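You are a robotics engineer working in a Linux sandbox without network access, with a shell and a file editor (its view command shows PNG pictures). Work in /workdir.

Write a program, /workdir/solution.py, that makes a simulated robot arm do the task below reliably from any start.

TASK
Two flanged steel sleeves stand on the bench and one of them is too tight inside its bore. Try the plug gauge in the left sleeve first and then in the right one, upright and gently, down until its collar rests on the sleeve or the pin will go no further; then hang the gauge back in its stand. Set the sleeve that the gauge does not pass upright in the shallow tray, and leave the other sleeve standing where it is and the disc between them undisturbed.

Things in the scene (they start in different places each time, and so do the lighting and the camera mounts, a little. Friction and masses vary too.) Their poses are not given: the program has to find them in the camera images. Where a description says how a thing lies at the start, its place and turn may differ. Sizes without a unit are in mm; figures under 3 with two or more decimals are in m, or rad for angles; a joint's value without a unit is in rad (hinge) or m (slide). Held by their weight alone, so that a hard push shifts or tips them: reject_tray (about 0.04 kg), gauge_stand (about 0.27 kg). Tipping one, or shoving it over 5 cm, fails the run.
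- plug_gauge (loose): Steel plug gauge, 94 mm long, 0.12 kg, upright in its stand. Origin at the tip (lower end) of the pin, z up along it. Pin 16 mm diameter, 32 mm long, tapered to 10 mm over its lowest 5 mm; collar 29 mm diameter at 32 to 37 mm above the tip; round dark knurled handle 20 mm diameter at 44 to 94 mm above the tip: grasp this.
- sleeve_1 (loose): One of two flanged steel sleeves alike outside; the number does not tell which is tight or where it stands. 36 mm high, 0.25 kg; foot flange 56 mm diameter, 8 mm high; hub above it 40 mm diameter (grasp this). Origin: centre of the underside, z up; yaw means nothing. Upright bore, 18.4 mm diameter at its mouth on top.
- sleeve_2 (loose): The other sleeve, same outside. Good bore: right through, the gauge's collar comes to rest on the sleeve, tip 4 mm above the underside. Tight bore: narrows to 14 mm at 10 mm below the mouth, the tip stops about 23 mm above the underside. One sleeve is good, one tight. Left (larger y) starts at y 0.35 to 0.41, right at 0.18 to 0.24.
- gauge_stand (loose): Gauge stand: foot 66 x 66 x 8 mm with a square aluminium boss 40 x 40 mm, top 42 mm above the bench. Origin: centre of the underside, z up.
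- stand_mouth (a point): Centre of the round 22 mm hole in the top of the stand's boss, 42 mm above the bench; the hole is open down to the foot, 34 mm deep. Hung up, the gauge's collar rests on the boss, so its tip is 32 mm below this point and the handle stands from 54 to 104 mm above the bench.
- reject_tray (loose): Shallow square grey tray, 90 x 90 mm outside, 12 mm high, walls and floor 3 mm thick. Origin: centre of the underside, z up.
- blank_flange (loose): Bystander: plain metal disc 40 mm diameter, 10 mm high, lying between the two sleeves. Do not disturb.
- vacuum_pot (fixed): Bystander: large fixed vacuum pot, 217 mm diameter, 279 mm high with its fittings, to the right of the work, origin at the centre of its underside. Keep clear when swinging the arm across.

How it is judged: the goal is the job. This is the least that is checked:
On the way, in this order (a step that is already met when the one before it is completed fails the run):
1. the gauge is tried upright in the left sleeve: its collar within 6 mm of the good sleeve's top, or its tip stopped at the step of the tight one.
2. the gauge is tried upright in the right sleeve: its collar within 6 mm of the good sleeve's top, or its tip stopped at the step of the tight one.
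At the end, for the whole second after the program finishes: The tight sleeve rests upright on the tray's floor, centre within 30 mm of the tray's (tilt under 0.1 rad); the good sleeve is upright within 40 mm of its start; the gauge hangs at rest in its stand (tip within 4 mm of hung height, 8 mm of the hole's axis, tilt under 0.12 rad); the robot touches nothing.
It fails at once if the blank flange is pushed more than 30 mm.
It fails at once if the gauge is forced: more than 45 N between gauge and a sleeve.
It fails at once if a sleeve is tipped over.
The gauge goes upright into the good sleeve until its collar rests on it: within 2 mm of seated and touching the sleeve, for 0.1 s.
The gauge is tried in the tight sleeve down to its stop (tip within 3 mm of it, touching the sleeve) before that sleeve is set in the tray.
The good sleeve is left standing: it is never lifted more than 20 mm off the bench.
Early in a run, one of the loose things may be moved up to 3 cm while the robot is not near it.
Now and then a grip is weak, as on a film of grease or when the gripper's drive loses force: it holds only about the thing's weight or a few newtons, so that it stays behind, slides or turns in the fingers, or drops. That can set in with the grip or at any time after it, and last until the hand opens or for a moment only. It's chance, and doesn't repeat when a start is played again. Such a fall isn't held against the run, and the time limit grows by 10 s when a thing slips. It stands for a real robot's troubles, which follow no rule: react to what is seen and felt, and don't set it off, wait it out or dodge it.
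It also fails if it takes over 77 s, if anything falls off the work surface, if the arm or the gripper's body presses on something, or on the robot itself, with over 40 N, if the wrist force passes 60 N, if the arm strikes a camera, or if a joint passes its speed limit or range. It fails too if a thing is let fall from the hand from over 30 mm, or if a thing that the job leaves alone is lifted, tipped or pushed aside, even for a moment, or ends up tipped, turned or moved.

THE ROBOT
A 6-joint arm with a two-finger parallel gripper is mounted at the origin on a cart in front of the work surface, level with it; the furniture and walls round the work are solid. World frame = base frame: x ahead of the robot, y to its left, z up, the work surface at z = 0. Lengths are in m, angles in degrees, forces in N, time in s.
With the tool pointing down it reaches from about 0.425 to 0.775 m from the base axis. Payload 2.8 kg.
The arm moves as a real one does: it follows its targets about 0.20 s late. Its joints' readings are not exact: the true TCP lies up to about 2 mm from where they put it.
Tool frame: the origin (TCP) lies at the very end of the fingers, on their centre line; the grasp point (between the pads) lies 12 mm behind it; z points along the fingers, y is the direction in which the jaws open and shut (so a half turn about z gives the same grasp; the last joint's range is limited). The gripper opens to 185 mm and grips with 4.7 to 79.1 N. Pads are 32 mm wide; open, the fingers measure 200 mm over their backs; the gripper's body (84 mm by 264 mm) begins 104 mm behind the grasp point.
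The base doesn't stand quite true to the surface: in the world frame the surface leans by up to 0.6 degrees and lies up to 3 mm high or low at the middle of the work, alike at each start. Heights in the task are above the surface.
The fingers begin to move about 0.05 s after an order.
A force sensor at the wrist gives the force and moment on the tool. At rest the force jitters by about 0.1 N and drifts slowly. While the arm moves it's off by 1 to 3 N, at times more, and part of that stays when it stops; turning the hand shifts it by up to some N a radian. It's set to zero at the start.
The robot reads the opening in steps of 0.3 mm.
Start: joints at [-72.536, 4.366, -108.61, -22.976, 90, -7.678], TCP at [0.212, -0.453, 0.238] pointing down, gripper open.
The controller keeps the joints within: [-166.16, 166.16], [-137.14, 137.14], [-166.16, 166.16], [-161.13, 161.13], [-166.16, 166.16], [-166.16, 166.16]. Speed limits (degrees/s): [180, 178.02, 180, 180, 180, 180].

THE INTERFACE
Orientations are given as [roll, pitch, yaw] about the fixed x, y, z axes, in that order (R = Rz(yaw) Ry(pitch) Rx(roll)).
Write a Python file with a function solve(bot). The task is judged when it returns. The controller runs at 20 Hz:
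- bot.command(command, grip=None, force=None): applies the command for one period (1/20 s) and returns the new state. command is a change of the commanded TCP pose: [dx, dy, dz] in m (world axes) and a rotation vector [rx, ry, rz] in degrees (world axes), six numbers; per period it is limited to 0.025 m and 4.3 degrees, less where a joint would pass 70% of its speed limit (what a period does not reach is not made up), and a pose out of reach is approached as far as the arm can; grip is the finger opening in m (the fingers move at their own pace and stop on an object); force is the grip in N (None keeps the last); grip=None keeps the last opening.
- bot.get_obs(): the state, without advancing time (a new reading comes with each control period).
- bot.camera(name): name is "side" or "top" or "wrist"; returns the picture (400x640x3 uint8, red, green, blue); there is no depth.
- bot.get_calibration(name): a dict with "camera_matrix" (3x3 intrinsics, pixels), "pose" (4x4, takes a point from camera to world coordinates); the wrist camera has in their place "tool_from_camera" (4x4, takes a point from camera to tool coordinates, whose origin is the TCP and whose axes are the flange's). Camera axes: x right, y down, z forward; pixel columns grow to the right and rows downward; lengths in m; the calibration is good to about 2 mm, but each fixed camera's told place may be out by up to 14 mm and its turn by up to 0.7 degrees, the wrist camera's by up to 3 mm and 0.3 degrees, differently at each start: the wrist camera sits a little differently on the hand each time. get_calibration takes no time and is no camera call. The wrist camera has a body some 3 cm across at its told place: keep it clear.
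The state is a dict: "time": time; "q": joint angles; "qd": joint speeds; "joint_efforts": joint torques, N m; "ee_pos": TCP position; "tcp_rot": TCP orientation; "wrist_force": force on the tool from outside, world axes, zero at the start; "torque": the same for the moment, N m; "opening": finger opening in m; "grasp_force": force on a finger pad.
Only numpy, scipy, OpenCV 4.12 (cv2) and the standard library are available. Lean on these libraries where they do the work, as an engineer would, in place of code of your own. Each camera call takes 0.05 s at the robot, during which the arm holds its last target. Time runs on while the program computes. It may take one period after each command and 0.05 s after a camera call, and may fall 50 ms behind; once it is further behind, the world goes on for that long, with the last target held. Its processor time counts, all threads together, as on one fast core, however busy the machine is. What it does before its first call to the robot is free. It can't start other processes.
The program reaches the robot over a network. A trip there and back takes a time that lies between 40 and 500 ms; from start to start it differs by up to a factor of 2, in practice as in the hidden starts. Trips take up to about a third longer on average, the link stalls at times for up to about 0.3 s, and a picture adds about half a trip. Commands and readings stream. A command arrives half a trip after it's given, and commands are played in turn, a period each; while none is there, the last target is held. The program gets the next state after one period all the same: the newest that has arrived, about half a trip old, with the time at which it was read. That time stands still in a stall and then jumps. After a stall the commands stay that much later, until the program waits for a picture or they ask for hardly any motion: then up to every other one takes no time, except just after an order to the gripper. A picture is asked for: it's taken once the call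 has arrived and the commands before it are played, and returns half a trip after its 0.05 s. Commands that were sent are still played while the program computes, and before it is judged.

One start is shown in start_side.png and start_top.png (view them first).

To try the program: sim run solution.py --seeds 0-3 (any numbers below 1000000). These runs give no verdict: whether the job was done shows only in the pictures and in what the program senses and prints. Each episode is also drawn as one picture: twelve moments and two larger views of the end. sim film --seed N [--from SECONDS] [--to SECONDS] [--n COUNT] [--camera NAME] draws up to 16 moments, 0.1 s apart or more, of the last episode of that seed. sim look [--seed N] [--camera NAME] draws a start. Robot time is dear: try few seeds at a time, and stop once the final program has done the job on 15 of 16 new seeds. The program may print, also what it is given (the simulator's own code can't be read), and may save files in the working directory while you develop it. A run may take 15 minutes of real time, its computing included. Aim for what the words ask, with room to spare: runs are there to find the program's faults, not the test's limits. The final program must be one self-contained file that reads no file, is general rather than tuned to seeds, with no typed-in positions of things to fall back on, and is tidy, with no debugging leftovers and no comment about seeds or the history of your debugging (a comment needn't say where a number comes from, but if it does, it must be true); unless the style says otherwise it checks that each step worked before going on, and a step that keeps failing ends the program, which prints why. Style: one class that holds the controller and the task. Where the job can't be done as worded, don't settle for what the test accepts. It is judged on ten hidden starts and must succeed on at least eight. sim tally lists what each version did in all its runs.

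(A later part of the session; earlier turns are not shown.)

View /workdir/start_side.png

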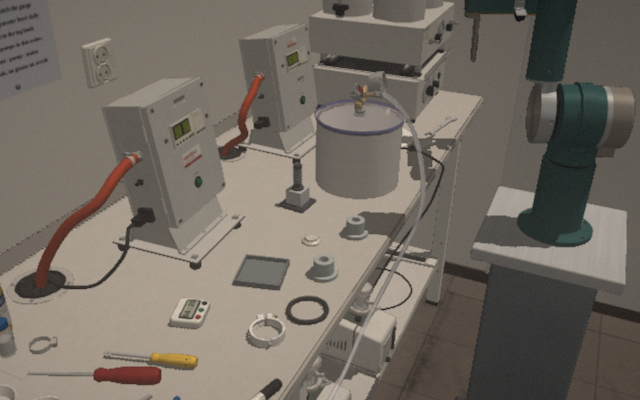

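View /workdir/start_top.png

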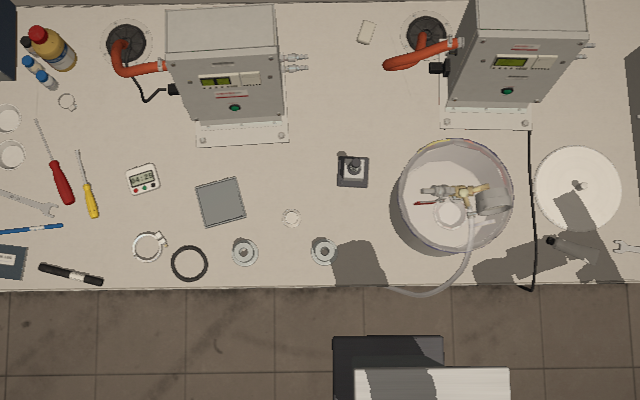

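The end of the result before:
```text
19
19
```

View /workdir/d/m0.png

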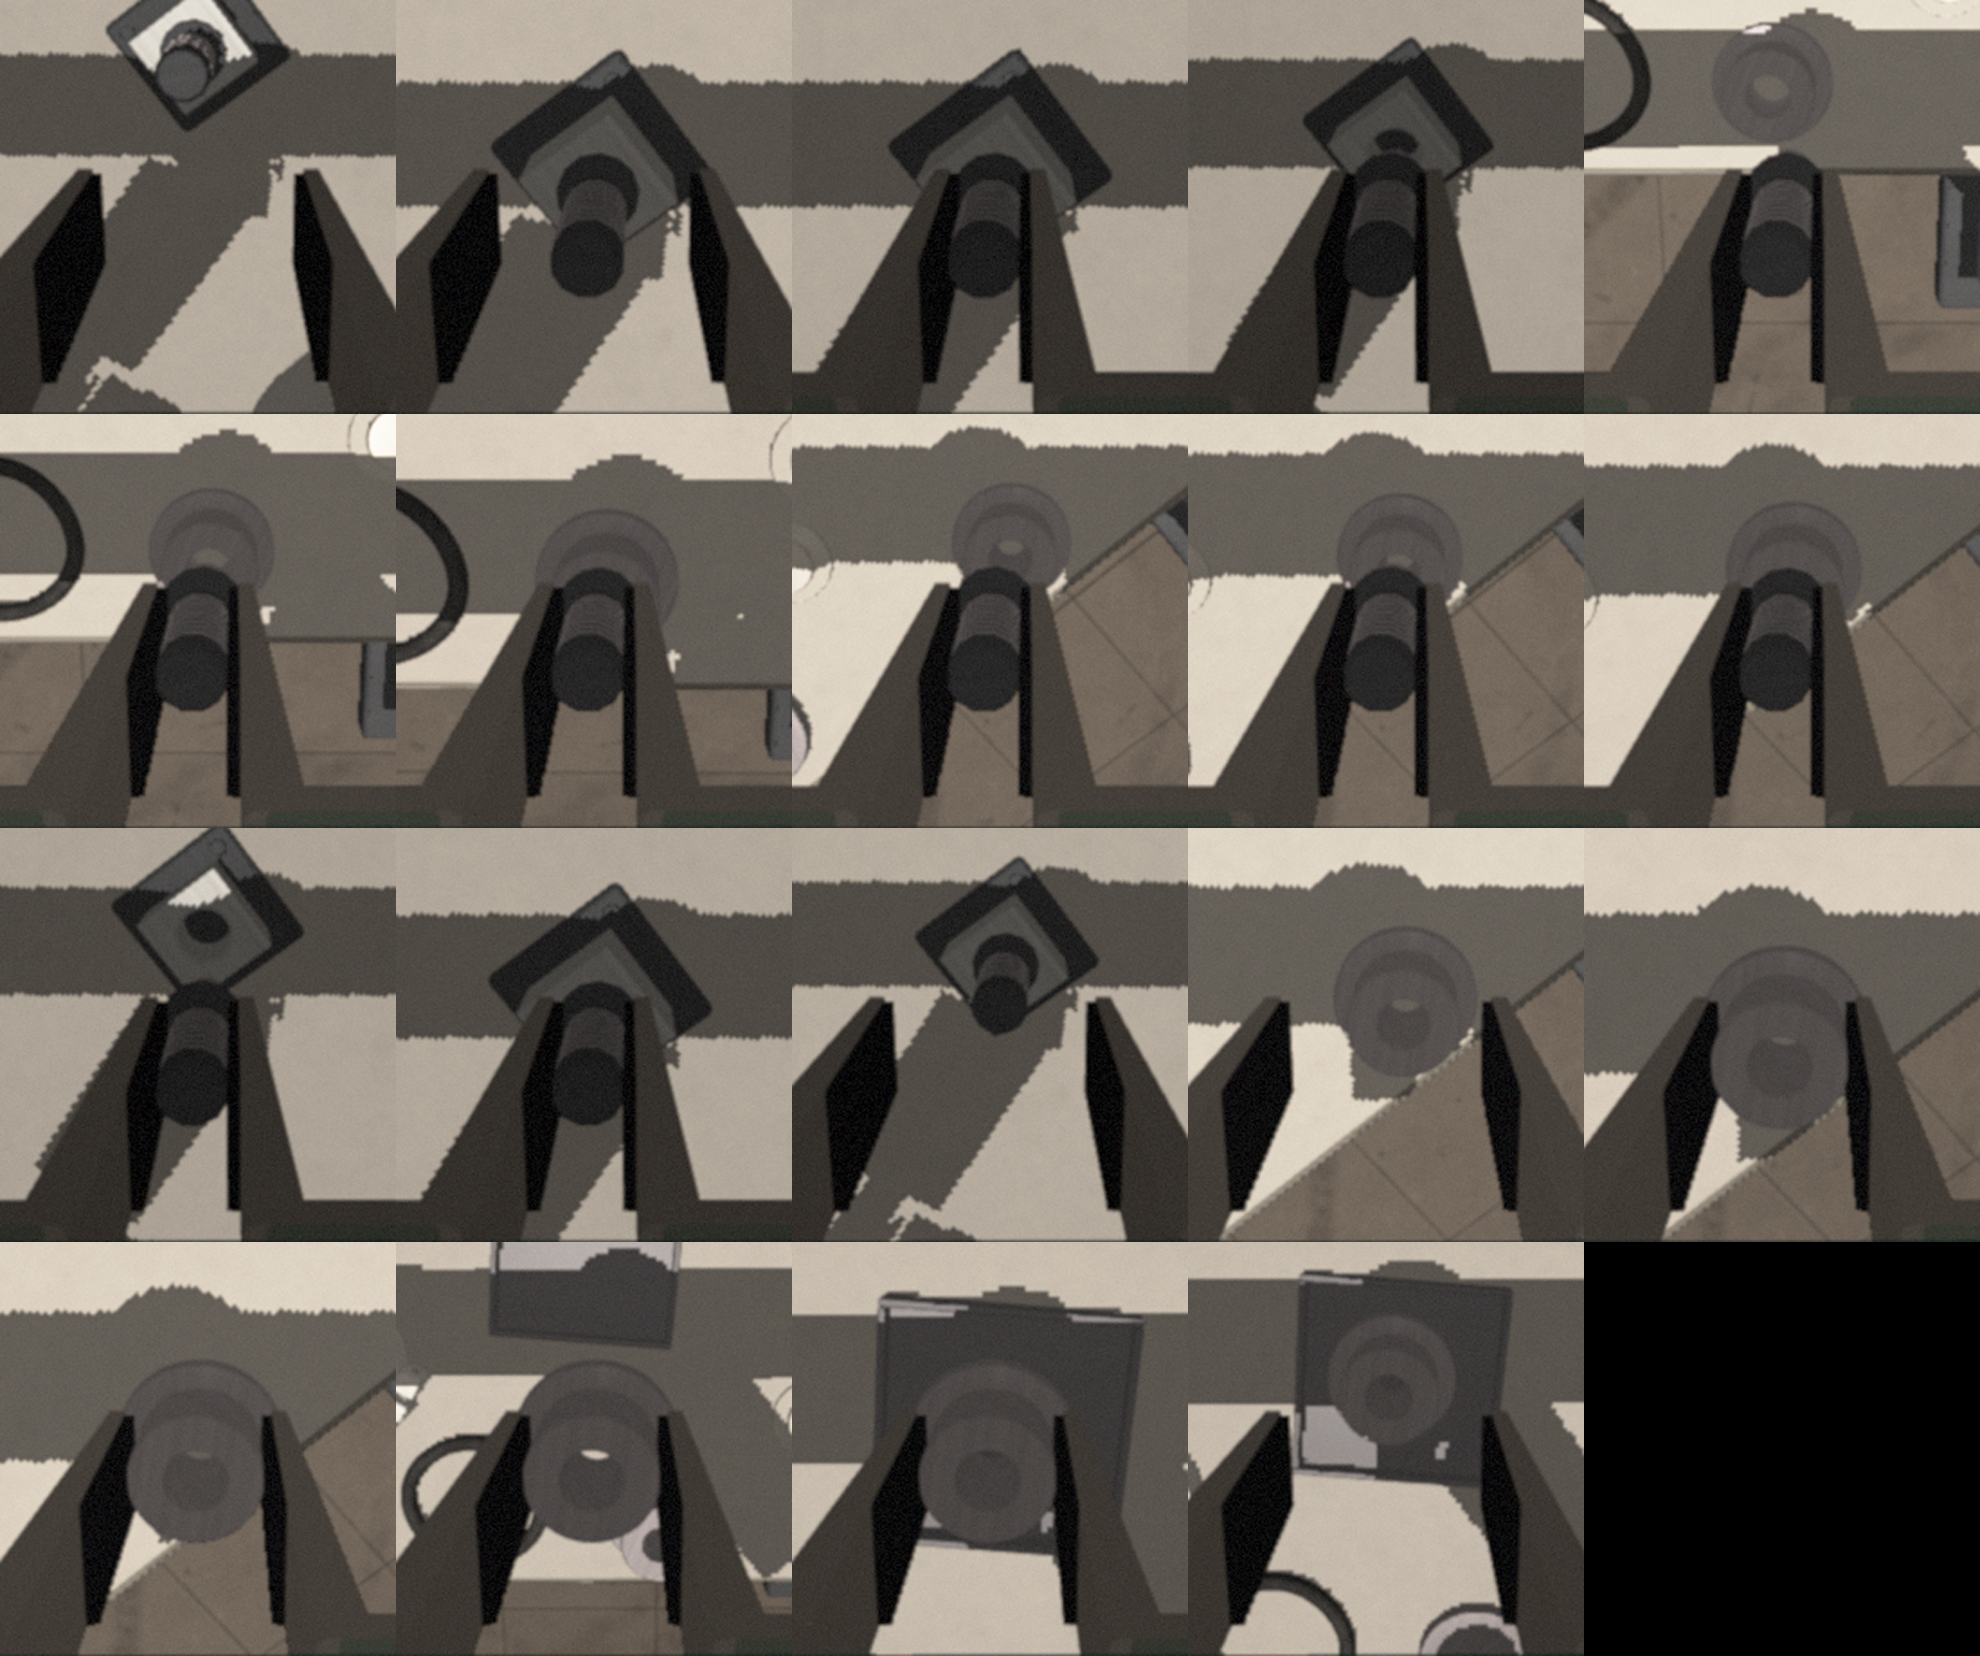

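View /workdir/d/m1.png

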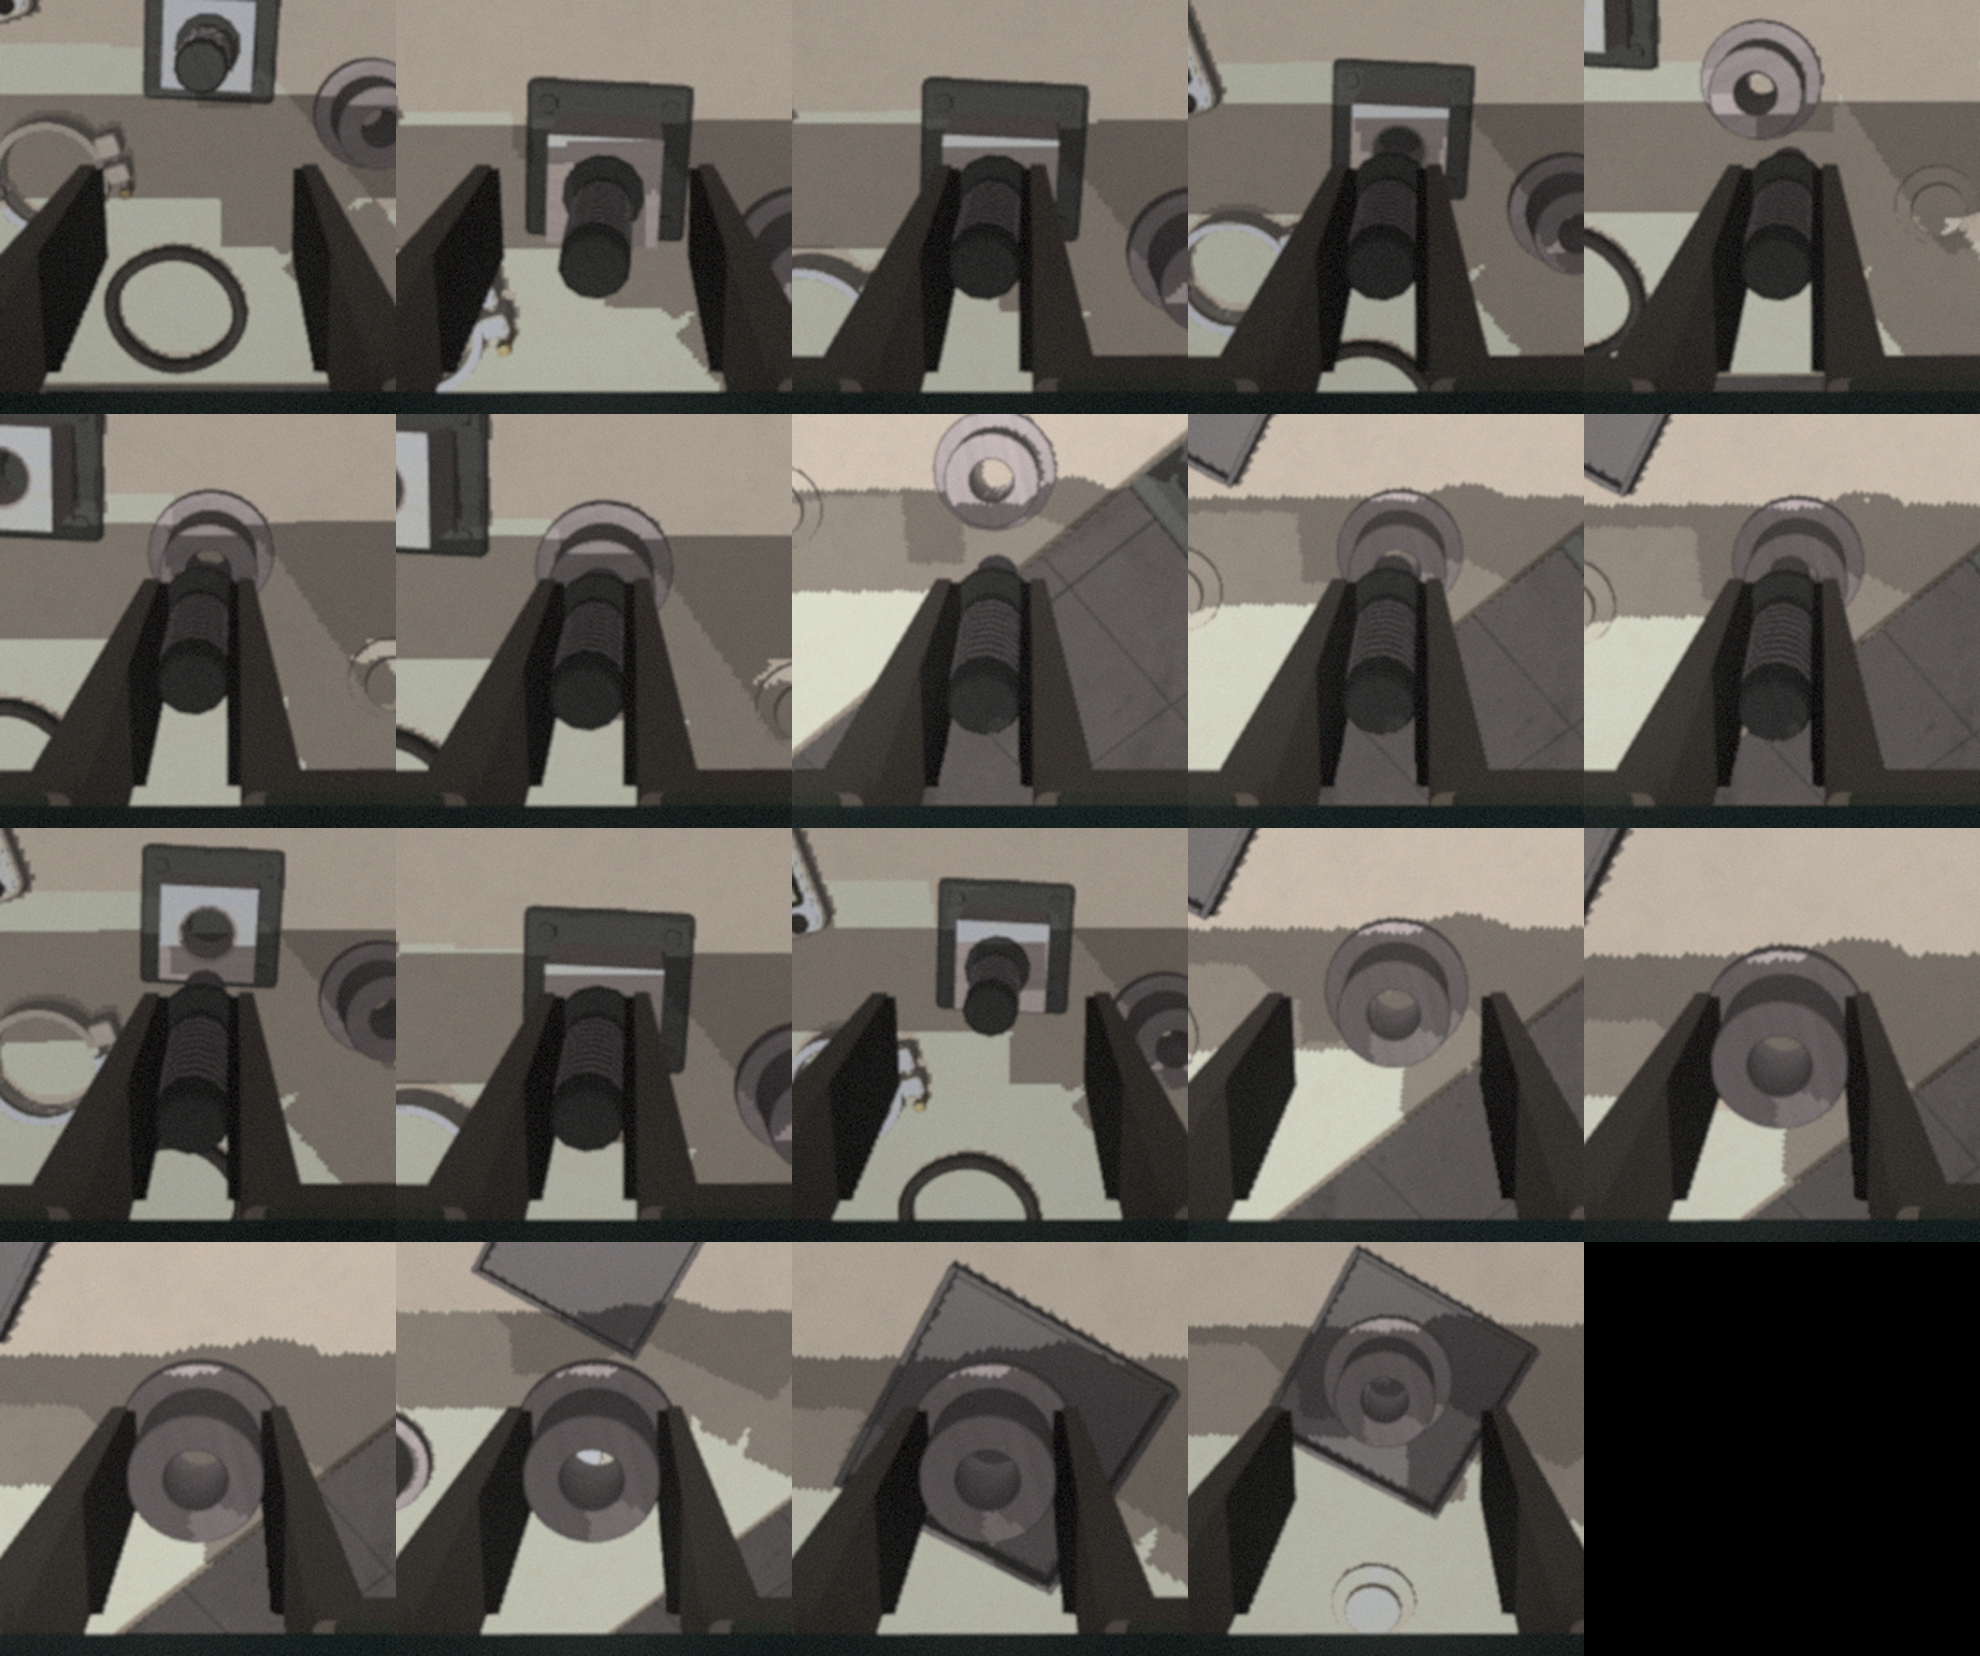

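```bash
cd /workdir; cat > t3.py <<'E'
import cv2,numpy as np,pickle,glob
import matplotlib; matplotlib.use('Agg'); import matplotlib.pyplot as plt
E
python3 t3.py; python3 -c "
import cv2,numpy as np,pickle,glob
np.set_printoptions(precision=1,suppress=True,linewidth=200)
f=sorted(glob.glob('d/p2_*'))[1]
cal,S,L=pickle.load(open(f,'rb'))
print([round(s[2]['time'],1) for s in S])
for p,s in L[::2]:
  if 8<s['time']<29: print(round(s['time'],2),s['ee_pos']*1e3,s['wrist_force'],s['torque']*100,round(s['opening']*1e3,1),round(s['grasp_force'],1))
"
```

View /workdir/pics/film_6_4.png

```text
[0.1, 6.0, 7.8, 9.0, 10.0, 11.5, 12.6, 16.2, 16.4, 18.6, 19.7, 22.1, 22.2, 24.5, 31.1, 32.7, 35.2, 37.0, 37.9, 39.9, 42.0, 45.9]
8.01 [521.9 480.2  62.1] [ 2.7 -0.9  0. ] [-1.4 -9.2  2.6] 51.2 0.0
8.11 [521.9 480.1  61.9] [ 2.7 -0.9 -0. ] [-0.3 -7.9  3.8] 33.4 0.0
8.21 [521.9 480.1  61.9] [ 2.3 -0.7  0.1] [ 3.6 -1.3  3.5] 19.7 15.0
8.31 [521.9 480.1  61.9] [ 2.7 -1.   0.3] [-4.  -8.1  1.9] 19.7 15.0
8.4 [521.9 480.1  61.9] [ 2.7 -1.   0.3] [-7.3 -7.7  1.8] 19.7 15.0
8.51 [521.9 480.1  61.9] [ 2.8 -1.   0.3] [-8.1 -8.9  3.2] 19.7 15.0
8.6 [521.9 480.1  61.9] [ 2.7 -1.2  0.3] [-9.  -7.8  2.5] 19.7 15.0
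8.71 [521.9 480.1  61.9] [ 2.7 -1.1  0.4] [-8.4 -8.8  2.4] 19.7 15.0
8.81 [521.9 480.1  61.9] [ 2.6 -1.2  0.3] [-7.6 -8.6  2.8] 19.7 15.0
9.07 [521.9 480.1  61.9] [ 2.7 -1.1  0.3] [-7.6 -9.3  2.9] 19.7 15.0
9.16 [521.9 480.1  61.9] [ 2.6 -1.1  0.3] [-7.9 -8.2  2.9] 19.7 15.0
9.27 [521.9 480.1  61.9] [ 3.6 -0.5  0.9] [  5.1 -22.8   2.4] 19.7 15.0
9.37 [519.2 478.1  62.9] [ 2.5 -1.3 -3. ] [-3.  -4.7  3.6] 19.7 15.0
9.47 [519.1 477.9  73.4] [ 2.9 -1.  -2.2] [-3.6 -8.4  3.3] 19.7 15.0
9.57 [521.2 479.6  89.6] [ 2.5 -1.2 -0. ] [  0.2 -10.6   2.6] 19.7 15.0
9.67 [522.3 480.4 102.9] [ 2.9 -1.1  0.2] [-1.3 -8.7  2. ] 19.7 15.0
9.77 [522.5 480.5 110.5] [ 2.5 -1.   0.1] [-1.6 -8.1  2.6] 19.7 15.0
9.87 [522.1 480.2 112.5] [ 2.6 -1.3 -0.7] [-2.1 -8.3  1.4] 19.7 15.0
10.12 [521.6 479.9 112.9] [ 2.8 -1.2 -1.3] [ -4.4 -10.9   3.4] 19.7 15.0
10.22 [521.7 480.  113.8] [ 2.5 -0.5 -1.9] [ 2.8 -4.9  2.4] 19.7 15.0
10.31 [520.8 478.  115.5] [ 3.6 -0.1 -0.7] [ 10.1 -17.6   3.7] 19.7 15.0
10.42 [515.  469.2 115.2] [ 2.8  0.2 -1.7] [  5.5 -13.7   3.1] 19.7 15.0
10.52 [506.7 456.5 115.1] [ 2.7 -0.8 -2.2] [  2.4 -10.1   3.1] 19.7 15.0
10.62 [496.9 441.5 115.4] [ 2.6 -0.8 -1.2] [  1.5 -12.    3.1] 19.7 15.0
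10.72 [486.1 424.9 115.5] [ 2.8 -2.  -1.4] [-3.  -7.7  1.8] 19.7 15.0
10.82 [475.6 409.1 115.5] [ 2.3 -1.7 -1.9] [-6.7 -5.2  2.4] 19.7 15.0
10.91 [467.6 397.3 115.6] [ 1.8 -2.1 -1.2] [-11.   -2.4   2.6] 19.7 15.0
11.02 [461.8 388.9 115.6] [ 2.2 -1.6 -0.8] [-10.2  -2.6   2.7] 19.7 15.0
11.12 [459.8 385.9 115.3] [ 2.3 -1.4 -0.8] [-5.  -7.   2.9] 19.7 15.0
11.21 [458.8 384.7 114.5] [ 2.5 -1.2 -1.2] [-3.6 -7.3  3.2] 19.7 15.0
11.31 [458.2 384.2 113.9] [ 2.6 -1.1 -1.3] [-2.4 -8.3  2. ] 19.7 15.0
11.57 [457.7 383.7 113.8] [ 2.6 -1.1 -1.1] [-1.1 -8.1  3.6] 19.7 15.0
11.66 [457.8 383.7 113.8] [ 2.7 -0.9 -1.1] [-1.8 -8.9  2.4] 19.7 15.0
11.78 [458.6 384.3 112.5] [ 1.8 -1.7 -1. ] [-6.5  2.5  2.8] 19.7 15.0
11.88 [464.1 387.9 108.4] [ 1.5 -1.8 -0.2] [-4.  -5.8  2.1] 19.7 15.0
11.97 [471.3 392.7 102.7] [ 3.8 -1.  -1. ] [  1.9 -10.2   3.5] 19.7 15.0
12.07 [476.7 396.3  97.4] [ 3.2 -0.7 -1.6] [  2.4 -15.6   2.9] 19.7 15.0
12.17 [479.2 397.9  95.1] [ 2.9 -0.9 -1.2] [  0.9 -11.4   3.3] 19.7 15.0
12.27 [480.4 398.8  94.8] [ 2.7 -0.9 -1.4] [  0.1 -11.1   1.8] 19.7 15.0
12.3 [480.7 398.9  94.9] [ 2.5 -1.2 -1.3] [-0.1 -9.6  2.7] 19.7 15.0
12.67 [480.6 400.3  94.9] [ 2.6 -1.  -1.1] [-1.9 -8.   2.7] 19.7 15.0
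12.76 [480.5 400.4  94.9] [ 2.6 -1.  -1. ] [-1.  -7.7  2.1] 19.7 15.0
12.87 [480.6 400.6  94.6] [ 2.7 -1.2 -1. ] [ 0.  -8.4  2.4] 19.7 15.0
12.97 [480.9 400.8  94.1] [ 2.5 -1.1 -0.8] [-1.8 -7.3  2.9] 19.7 15.0
13.06 [481.2 401.1  93.6] [ 2.3 -1.2 -1.1] [-2.9 -8.1  2.1] 19.7 15.0
13.17 [481.6 401.3  93. ] [ 2.6 -1.1 -1.1] [-3.3 -8.7  2.4] 19.7 15.0
13.26 [482.  401.6  92.5] [ 2.6 -0.9 -1.1] [-2.3 -7.3  3. ] 19.7 15.0
13.36 [481.8 401.5  91.4] [ 2.3 -0.9 -1. ] [-1.6 -8.8  3.8] 19.7 15.0
13.46 [481.1 401.   89.6] [ 2.6 -1.1 -1.2] [-1.4 -6.4  2.6] 19.7 15.0
13.57 [480.8 400.8  88.1] [ 2.7 -1.  -1.3] [-2.3 -8.   1.7] 19.7 15.0
13.67 [480.6 400.7  87. ] [ 2.5 -0.9 -0.8] [-1.4 -8.   2.4] 19.7 15.0
13.76 [480.6 400.6  86. ] [ 2.5 -1.2 -1.2] [-1.7 -7.8  1.5] 19.7 15.0
13.87 [480.5 400.6  84.9] [ 2.7 -1.2 -1.3] [-1.8 -8.7  3. ] 19.7 15.0
13.95 [480.5 400.6  84.1] [ 2.6 -1.1 -1.1] [-2.  -8.1  3.4] 19.7 15.0
14.05 [480.4 400.5  83. ] [ 2.7 -1.2 -1. ] [-6.2 -8.3  3.5] 19.7 15.0
14.16 [480.4 400.5  81.9] [ 2.9 -1.2 -1. ] [-8.  -7.9  2.7] 19.7 15.0
14.27 [480.4 400.5  80.8] [ 2.7 -1.1 -1.1] [-8.7 -9.   2.6] 19.7 15.0
14.37 [480.4 400.5  79.8] [ 2.7 -1.4 -0.9] [-9.3 -8.9  2.7] 19.7 15.0
14.47 [480.4 400.5  78.8] [ 2.6 -1.7 -0.7] [-9.9 -9.5  1.8] 19.7 15.0
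14.56 [480.4 400.5  77.9] [ 2.7 -1.5 -0.8] [-11.5  -9.3   2.9] 19.7 15.0
14.67 [480.4 400.5  76.8] [ 2.7 -1.3 -0.9] [-12.5 -11.    2.9] 19.7 15.0
14.77 [480.5 400.5  75.9] [ 2.8 -2.2 -0.3] [-26.7  -9.9   2.6] 19.7 15.0
14.86 [480.5 400.5  75. ] [ 2.6 -1.9 -0.1] [-25.  -10.1   2.8] 19.7 15.0
14.96 [480.7 400.7  74.3] [ 2.5 -2.4  1.7] [-39.   -6.8   3.1] 19.7 15.0
15.06 [480.7 400.7  73.3] [ 2.4 -2.5  1.5] [-39.6  -7.1   3.6] 19.7 15.0
15.17 [480.5 400.6  72. ] [ 2.6 -2.4  1.4] [-34.9  -7.5   3. ] 19.7 15.0
15.27 [480.5 400.5  71. ] [ 2.5 -2.2  1.6] [-32.7  -7.6   2.6] 19.7 15.0
15.37 [480.5 400.5  69.9] [ 2.8 -2.4  1.7] [-33.8  -7.6   3.9] 19.7 15.0
15.47 [480.4 400.5  68.9] [ 2.4 -2.   1.8] [-33.4  -8.2   2. ] 19.7 15.0
15.56 [480.4 400.5  67.9] [ 2.6 -2.4  1.5] [-34.6  -8.    3. ] 19.7 15.0
15.66 [480.4 400.5  67.1] [ 2.6 -2.3  1.5] [-30.7  -6.6   2.9] 19.7 15.0
15.77 [480.4 400.5  66.9] [ 2.4 -2.3  1.7] [-32.6  -6.6   2.6] 19.7 15.0
15.87 [480.4 400.5  66.8] [ 2.5 -2.3  1.8] [-36.2  -5.4   2.3] 19.7 15.0
15.97 [480.4 400.5  66.8] [ 2.4 -2.3  1.7] [-36.   -6.1   3.6] 19.7 15.0
16.42 [480.4 400.5  66.8] [ 2.4 -2.3  1.8] [-36.5  -8.7   3.3] 19.7 15.0
16.52 [480.4 400.5  66.8] [ 2.4 -2.4  1.8] [-36.3  -8.4   2. ] 19.7 15.0
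16.62 [480.2 400.4  66.8] [ 3.8 -1.8  1.2] [-14.6 -20.5   3. ] 19.7 15.0
16.73 [477.2 398.4  68.8] [ 2.1 -1.4 -3.5] [-0.3 -4.7  3.5] 19.3 15.0
16.82 [477.6 398.6  80.2] [ 2.1 -0.9 -0.8] [ -0.4 -10.    2.9] 19.3 15.0
16.93 [478.9 399.5  94.1] [ 3.  -0.9 -0.5] [ -0.4 -11.    3.5] 19.3 15.0
17.02 [479.5 400.  104.6] [ 3.5 -0.9 -0.2] [-0.4 -9.9  2.9] 19.3 15.0
17.12 [479.4 399.9 111. ] [ 2.7 -1.  -0.9] [  1.1 -14.4   3. ] 19.3 15.0
17.22 [475.  396.8 113.7] [ 3.3  0.  -0.5] [ 10.  -14.6   3. ] 19.3 15.0
17.32 [464.9 387.3 113.5] [ 3.2  0.4 -0.3] [  7.6 -14.8   3. ] 19.3 15.0
17.42 [451.5 372.7 113.6] [ 3.  -0.9 -0.8] [  3.2 -13.3   2.8] 19.3 15.0
17.52 [433.4 352.6 114. ] [ 1.7  0.2 -1. ] [ 3.1 -9.8  2.3] 19.3 15.0
17.62 [414.6 331.7 114.2] [ 1.8 -1.9 -1.1] [-1.7 -6.6  2. ] 19.3 15.0
17.72 [396.8 312.1 114.3] [ 2.7 -0.6 -1.1] [-2.1 -4.6  1.3] 19.3 15.0
17.82 [376.7 290.  114.3] [ 0.6 -2.5 -0.5] [-5.8 -0.1  1.2] 19.3 15.0
17.93 [360.6 272.4 114.3] [ 0.3 -0.6 -1.2] [-8.4  2.9  0.7] 19.3 15.0
18.02 [348.3 259.2 114.3] [ 0.1 -1.7 -0.3] [-12.7   5.4   0.6] 19.3 15.0
18.12 [341.3 251.6 114.2] [ 0.5 -1.4 -0.9] [-8.1  5.4  0.3] 19.3 15.0
18.23 [339.  248.4 114.2] [ 0.9 -1.1 -1.2] [-3.2 -0.4  0.4] 19.3 15.0
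18.32 [338.2 246.9 113.9] [ 0.7 -1.  -1.4] [-2.4 -2.7  0.4] 19.3 15.0
18.43 [337.9 245.9 113.6] [ 0.9 -0.8 -1.1] [-0.8 -4.   0.2] 19.3 15.0
18.68 [337.8 245.2 113.7] [ 0.7 -0.8 -1.1] [-1.2 -2.7  0.9] 19.3 15.0
18.77 [338.2 245.  113.9] [ 0.5 -0.6 -1.5] [1.8 0.3 0.8] 19.3 15.0
18.88 [341.5 243.8 114.2] [ 0.2 -0.7  0.2] [ 3.2  4.  -0.1] 19.3 15.0
18.98 [346.9 239.8 109.6] [ 0.5 -0.6 -0.4] [ 2.5 -0.8  0.6] 19.3 15.0
19.07 [353.1 233.7 102.2] [ 1.1 -0.7 -1.1] [-1.3 -5.9  1. ] 19.3 15.0
19.18 [358.9 228.9  96.2] [ 1.4 -0.9 -2.1] [-5.3 -7.7  1. ] 19.3 15.0
19.26 [362.9 227.2  94.5] [ 1.1 -1.3 -1.7] [-3.7 -8.   0.5] 19.3 15.0
19.37 [365.5 226.7  94.5] [ 0.9 -0.9 -0.9] [-2.  -5.7 -0.3] 19.3 15.0
19.48 [366.5 226.8  94.9] [ 0.8 -0.8 -1.1] [-1.2 -3.1 -0. ] 19.3 15.0
19.72 [367.  226.9  94.9] [ 0.7 -0.6 -1. ] [-1.2 -2.5  1.6] 19.3 15.0
19.82 [367.  226.9  94.8] [ 0.6 -0.6 -1.1] [-0.9 -1.7  0.1] 19.3 15.0
19.92 [367.4 227.   94.7] [ 0.7 -0.7 -0.9] [-0.4 -1.4  0.7] 19.3 15.0
20.01 [367.9 227.2  94.4] [ 1.  -0.8 -1.1] [-1.8 -1.4  1. ] 19.3 15.0
20.12 [368.6 227.4  93.8] [ 0.7 -0.6 -1.1] [-1.4 -2.2  1.1] 19.3 15.0
20.22 [369.4 227.7  93.4] [ 1.2 -0.5 -0.8] [ 0.1 -4.7  1.1] 19.3 15.0
20.31 [369.1 227.6  92.3] [ 1.  -0.9 -0.9] [-1.5 -3.5  0.8] 19.3 15.0
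20.42 [368.1 227.2  90.4] [ 0.9 -0.8 -1.2] [-0.9 -2.2  1.6] 19.3 15.0
20.51 [367.7 227.   89.3] [ 0.8 -0.7 -1. ] [-0.9 -1.8  1.4] 19.3 15.0
20.62 [367.4 226.9  88. ] [ 0.9 -0.9 -1. ] [-1.6 -2.5  1.5] 19.3 15.0
20.72 [367.3 226.9  87. ] [ 0.8 -1.  -1. ] [-0.4 -1.9  1.6] 19.3 15.0
20.81 [367.3 226.8  86. ] [ 0.6 -0.9 -1. ] [-1.6 -1.7 -0.1] 19.3 15.0
20.91 [367.2 226.8  85. ] [ 0.7 -0.9 -1. ] [-0.2 -2.3  1. ] 19.3 15.0
21.01 [367.2 226.8  83.9] [ 0.6 -0.7 -1.1] [-0.9 -2.2  2.3] 19.3 15.0
21.12 [367.2 226.8  82.8] [ 0.7 -0.7 -1. ] [-1.2 -1.1  0. ] 19.3 15.0
21.22 [367.4 226.9  82. ] [ 0.3 -0.9  1.7] [-4.3 14.2  1.1] 19.3 15.0
21.31 [367.4 226.9  81.2] [ 0.3 -0.8  1.7] [-5.8 16.  -0.1] 19.3 15.0
21.42 [367.8 227.1  80.5] [-3.  -1.4 10.6] [-29.7 104.2  -1.6] 19.3 15.0
21.52 [368.5 227.4  80.2] [-4.  -1.5 15.3] [-35.  122.3  -2. ] 19.3 15.0
21.62 [368.9 227.6  80.1] [-4.6 -1.8 18.1] [-44.5 138.2  -2.4] 19.3 15.1
21.72 [369.1 227.7  80. ] [-4.8 -1.8 18.7] [-47.9 143.   -2.4] 19.3 15.1
21.82 [369.2 227.7  79.9] [-4.7 -1.9 19.1] [-48.5 143.2  -2.6] 19.3 15.1
21.92 [369.2 227.7  79.9] [-4.7 -1.9 19.1] [-50.6 143.5  -3.6] 19.3 15.1
22.29 [369.2 227.7  79.9] [-4.7 -2.  19.2] [-49.4 143.4  -2. ] 19.3 15.1
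22.38 [369.3 227.7  80. ] [-4.6 -2.  19.3] [-50.6 144.1  -3.7] 19.3 15.1
22.5 [368.7 227.5  79.9] [-0.8  0.8 16.1] [25.  44.2  0.1] 19.3 15.0
22.6 [363.7 225.4  80.2] [ 0.5 -0.1 -3.1] [21.6 -5.6  1.8] 19.3 15.0
22.7 [363. 225.  88.] [ 0.7 -1.1 -1.4] [-0.4 -3.2  0.6] 19.3 15.0
22.8 [364.3 225.6  98.6] [ 0.2 -0.6 -0. ] [-0.4 -4.9  1.1] 19.3 15.0
22.89 [365.3 226.  105.6] [ 0.7 -1.4 -0.2] [-2.4  0.1  1.1] 19.3 15.0
23.0 [368.2 228.6 109.7] [-0.2 -2.  -1.4] [-15.    5.8   0. ] 19.3 15.0
23.1 [375.  238.7 113.3] [ 0.1 -1.7 -0.7] [-13.    0.3   0.7] 19.3 15.0
23.2 [384. 255. 114.] [ 0.3 -0.8 -1.4] [-11.6   2.4   1.3] 19.3 15.0
23.3 [396.1 276.9 113.9] [ 0.8 -0.9 -1.1] [-9.8  0.7  1.4] 19.3 15.0
23.39 [409.4 301.2 113.9] [ 1.2 -1.9 -1.5] [-8.  -2.5  1.2] 19.3 15.0
23.5 [426.8 332.9 113.9] [ 1.3 -1.3 -1.2] [-4.1 -4.4  1.8] 19.3 15.0
23.6 [443.3 363.6 113.8] [ 1.6 -1.3 -1.6] [-0.7 -7.3  2.5] 19.3 15.0
23.7 [459.4 393.5 113.6] [ 2.4 -0.8 -0.9] [ 2.2 -9.1  2.9] 19.3 15.0
23.8 [474.  421.2 113.4] [ 3.  -1.5 -0.1] [  4.8 -10.1   3.1] 19.3 15.0
23.9 [486.3 444.5 113.3] [ 3.7 -0.5 -1.3] [  7.7 -13.6   2.8] 19.3 15.0
24.0 [495.3 461.9 113.1] [ 3.1  0.  -1.2] [ 11.7 -14.1   3.8] 19.3 15.0
24.09 [500.  471.3 113. ] [ 3.6 -0.  -0.6] [  9.8 -13.3   2.5] 19.3 15.0
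24.2 [501.9 475.8 112.9] [ 2.8 -0.8 -1.5] [  2.1 -10.8   2.7] 19.3 15.0
24.3 [502.2 477.6 113.4] [ 2.6 -1.  -1.1] [ 0.  -8.7  3.7] 19.3 15.0
24.4 [502.2 478.7 114. ] [ 2.6 -1.1 -1.1] [-0.5 -8.1  3.2] 19.3 15.0
24.88 [501.9 480.  113.8] [ 2.5 -1.3 -1.2] [-1.1 -8.1  2.5] 19.3 15.0
24.98 [502.2 480.2 113.6] [ 2.3 -1.6 -0.9] [-4.6 -7.1  2. ] 19.3 15.0
25.08 [503.9 481.5 112.2] [ 1.7 -1.2 -0.9] [1.5 0.7 3.4] 19.3 15.0
25.18 [508.8 482.3 108.5] [ 2.3 -0.6 -1.1] [ 1.3 -4.6  2.5] 19.3 15.0
25.28 [514.8 481.5 104.3] [ 3.2 -0.6 -1.7] [ -1.8 -13.3   2.9] 19.3 15.0
25.38 [518.3 480.5 102. ] [ 2.9 -1.2 -1.4] [ -2.8 -12.9   3.1] 19.3 15.0
25.48 [520.2 480.  101.7] [ 2.6 -1.2 -1.4] [ -1.9 -10.2   2.7] 19.3 15.0
25.57 [520.8 479.9 102. ] [ 2.7 -1.3 -1.2] [-2.6 -9.7  3. ] 19.3 15.0
25.68 [521.  480.  102.1] [ 2.6 -1.1 -1. ] [-1.6 -8.7  2.9] 19.3 15.0
25.77 [521.  479.9 101.7] [ 2.5 -1.2 -0.9] [-0.8 -7.1  2.3] 19.3 15.0
25.88 [520.9 479.7 100.7] [ 2.6 -1.3 -1. ] [-0.5 -8.6  1.9] 19.3 15.0
25.98 [520.8 479.6  99.8] [ 2.3 -1.2 -1.4] [-3.4 -5.4  2.7] 19.3 15.0
26.08 [521.6 480.1  99.6] [ 2.6 -1.1 -1. ] [-0.2 -9.1  1.8] 19.3 15.0
26.18 [522.2 480.6  99.4] [ 2.7 -1.2 -1.1] [-2.  -8.8  2.3] 19.3 15.0
26.27 [522.2 480.6  98.8] [ 2.6 -1.1 -1.1] [-1.  -9.   2.7] 19.3 15.0
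26.38 [521.7 480.2  97.1] [ 2.1 -1.1 -1.4] [-1.9 -7.8  1.6] 19.3 15.0
26.48 [521.4 480.   95.7] [ 2.1 -1.1 -1.2] [-1.1 -7.7  2.3] 19.3 15.0
26.57 [521.3 479.9  94.7] [ 2.7 -1.3 -1.1] [-1.4 -7.9  2.6] 19.3 15.0
26.68 [521.2 479.9  93.5] [ 2.7 -1.  -1. ] [-0.1 -7.6  3.2] 19.3 15.0
26.78 [521.2 479.8  92.5] [ 2.7 -1.2 -1.4] [-1.5 -8.9  3.6] 19.3 15.0
26.88 [521.2 479.8  91.4] [ 2.4 -1.  -0.9] [-1.5 -7.9  2.4] 19.3 15.0
26.98 [521.2 479.9  90.4] [ 2.5 -0.9 -1. ] [-2.4 -7.8  2.7] 19.3 15.0
27.08 [521.2 479.8  89.4] [ 2.6 -1.  -1. ] [-0.7 -7.7  2.5] 19.3 15.0
27.18 [521.2 479.8  88.4] [ 2.6 -0.9 -1. ] [-1.6 -7.2  3.3] 19.3 15.0
27.28 [521.2 479.8  87.4] [ 2.5 -1.  -1. ] [-0.2 -7.9  2.7] 19.3 15.0
27.38 [521.2 479.8  86.4] [ 2.6 -1.  -1. ] [-2.7 -8.1  2.8] 19.3 15.0
27.48 [521.2 479.8  85.5] [ 2.6 -1.2 -1.1] [-1.7 -8.3  3.1] 19.3 15.0
27.57 [521.2 479.8  84.5] [ 2.2 -1.2 -0.9] [-2.7 -2.6  3.1] 19.3 15.0
27.68 [521.1 479.9  83.5] [ 1.5 -1.4 -0.4] [-8.9 16.5  3.7] 19.3 15.0
27.78 [521.1 479.9  82.4] [ 1.8 -1.4 -0.3] [-7.8 15.1  2.8] 19.3 15.0
27.88 [521.1 479.9  81.4] [ 1.8 -1.3 -0.3] [-7.5 13.4  3.1] 19.3 15.0
27.98 [521.1 479.9  80.3] [ 1.8 -1.3 -1. ] [-6.7 10.8  1.9] 19.3 15.0
28.08 [521.  479.9  79.3] [ 1.7 -1.3 -1.1] [-7.2  9.5  3. ] 19.3 15.0
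28.18 [521.  479.9  78.4] [ 1.6 -1.3 -0.9] [-7.9 11.4  2.5] 19.3 15.0
28.28 [521.1 479.9  77.4] [ 1.8 -1.6 -0.9] [-8.  11.3  3.6] 19.3 15.0
28.32 [521.1 479.9  77.1] [ 1.9 -1.8 -0.9] [-9.2 11.7  3.4] 19.3 15.0
28.48 [521.1 479.9  75.4] [ 1.8 -1.6 -1. ] [-11.2  12.2   2.9] 19.3 15.0
28.57 [521.1 479.9  74.5] [ 1.6 -1.4 -0.8] [-9.5 12.4  2.6] 19.3 15.0
28.68 [521.1 479.9  73.5] [ 1.8 -1.6 -0.7] [-9.8 12.7  3.7] 19.3 15.0
28.77 [521.1 479.9  72.5] [ 2.  -1.4 -1.1] [-9.1  9.8  3.6] 19.3 15.0
28.88 [521.1 479.9  71.5] [ 1.9 -1.4 -0.8] [-10.5  10.1   2.5] 19.3 15.0
28.98 [521.1 479.9  70.4] [ 1.8 -1.3 -1. ] [-8.4 10.7  1.5] 19.3 15.0
Traceback (most recent call last):
  File "/workdir/t3.py", line 2, in <module>
    import matplotlib; matplotlib.use('Agg'); import matplotlib.pyplot as plt
    ^^^^^^^^^^^^^^^^^
ModuleNotFoundError: No module named 'matplotlib'
```

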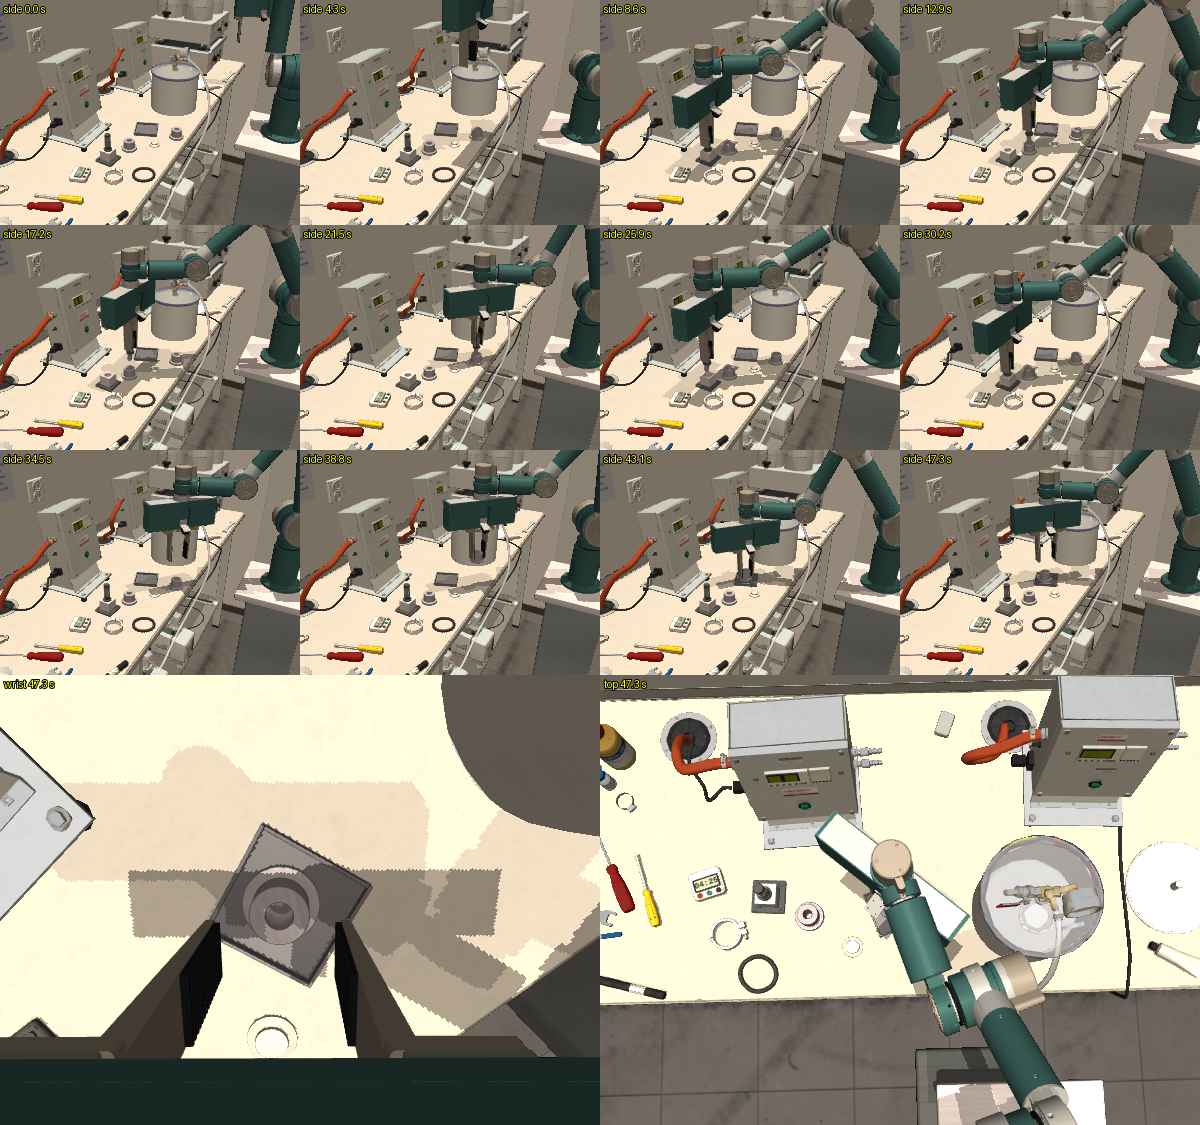

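```bash
cd /workdir; cat > t4.py <<'E'
import pickle,glob,time
exec(open('head.py').read());EDGE_NOISE=0.015;PIXEL_ERROR=1.0;exec(open('vis.py').read())
np.set_printoptions(precision=1,suppress=True)
v=V()
GAUGE = dict(rims=[(ROUND, 9.8, 93.5), (ROUND, 14.3, 34.5)], solids=[(ROUND, 9, 44, 92),(ROUND,11,32,33)])
out=[]
for f in sorted(glob.glob('d/p2_*')):
    cal,S,L=pickle.load(open(f,'rb'));print(f)
    W=[s for s in S if s[0]=='wrist']
    for i in (1,2,4,6,9,10,15):
        n,im,o=W[i]
        w=v.make_view(im,cal[n]['camera_matrix'],cal[n]['tool_from_camera'])
        p=v.pose([0,0,.057],Rotation.from_euler('x',180,degrees=True));part=GAUGE
        if i==15: p[2,3]=.017;part=SLEEVE
        big=cv2.resize(np.clip((im[...,::-1]/255.)**.6*300,0,255).astype(np.uint8),None,fx=4,fy=4,interpolation=cv2.INTER_CUBIC)
        for s in (-1,1):
            h=o['opening']/2
            c=np.array([[x,s*(h+y),z] for x in(-.016,.016) for y,z in((0,0),(.0075,0),(0,-.116),(.02,-.116))])
            hull=cv2.convexHull(v.project(w,c).astype(np.float32))
            cv2.polylines(big,[np.int32(hull*4+1.5)],True,(0,255,255))
        q,sc=v.refine(w,part,p,[.003,.003,.0,0,0,0]);print(i,q[:3,3]*1e3,sc)
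        for u in v.project(w,v.apply(q,v.visible_rims(w,part,q)[0])): cv2.circle(big,tuple(np.int32(u*4+1.5).tolist()),1,(0,0,255),-1)
        out.append(big[180*4:350*4,240*4:360*4] if i>0 else 0)
cv2.imwrite('d/m.png',np.vstack([np.hstack([out[i] for i in k]) for k in ((0,2,3,6),(7,9,10,11))]))
E
python3 t4.py
```

View /workdir/d/m.png

```text
d/p2_17992166423.pkl
1 [-0.2 -1.1 57. ] 0.7314814814814815
2 [-0.3 -1.1 57. ] 0.5185185185185185
4 [-0.2 -1.1 57. ] 0.5370370370370371
6 [-0.3 -1.2 57. ] 0.5
9 [-0.5 -1.1 57. ] 0.4351851851851852
10 [-0.2 -1.2 57. ] 0.5277777777777778
15 [-0.4 -0.7 17. ] 0.5705882352941176
d/p2_17992166613.pkl
1 [-0.7  0.9 57. ] 0.8240740740740741
2 [-0.8 -0.7 57. ] 0.49074074074074076
4 [-0.6 -0.9 57. ] 0.4537037037037037
6 [-1.3  0.2 57. ] 0.26851851851851855
9 [-1.1 -0.8 57. ] 0.4351851851851852
10 [-0.9 -0.6 57. ] 0.39814814814814814
15 [-0.4 -0.9 17. ] 0.7058823529411765
```

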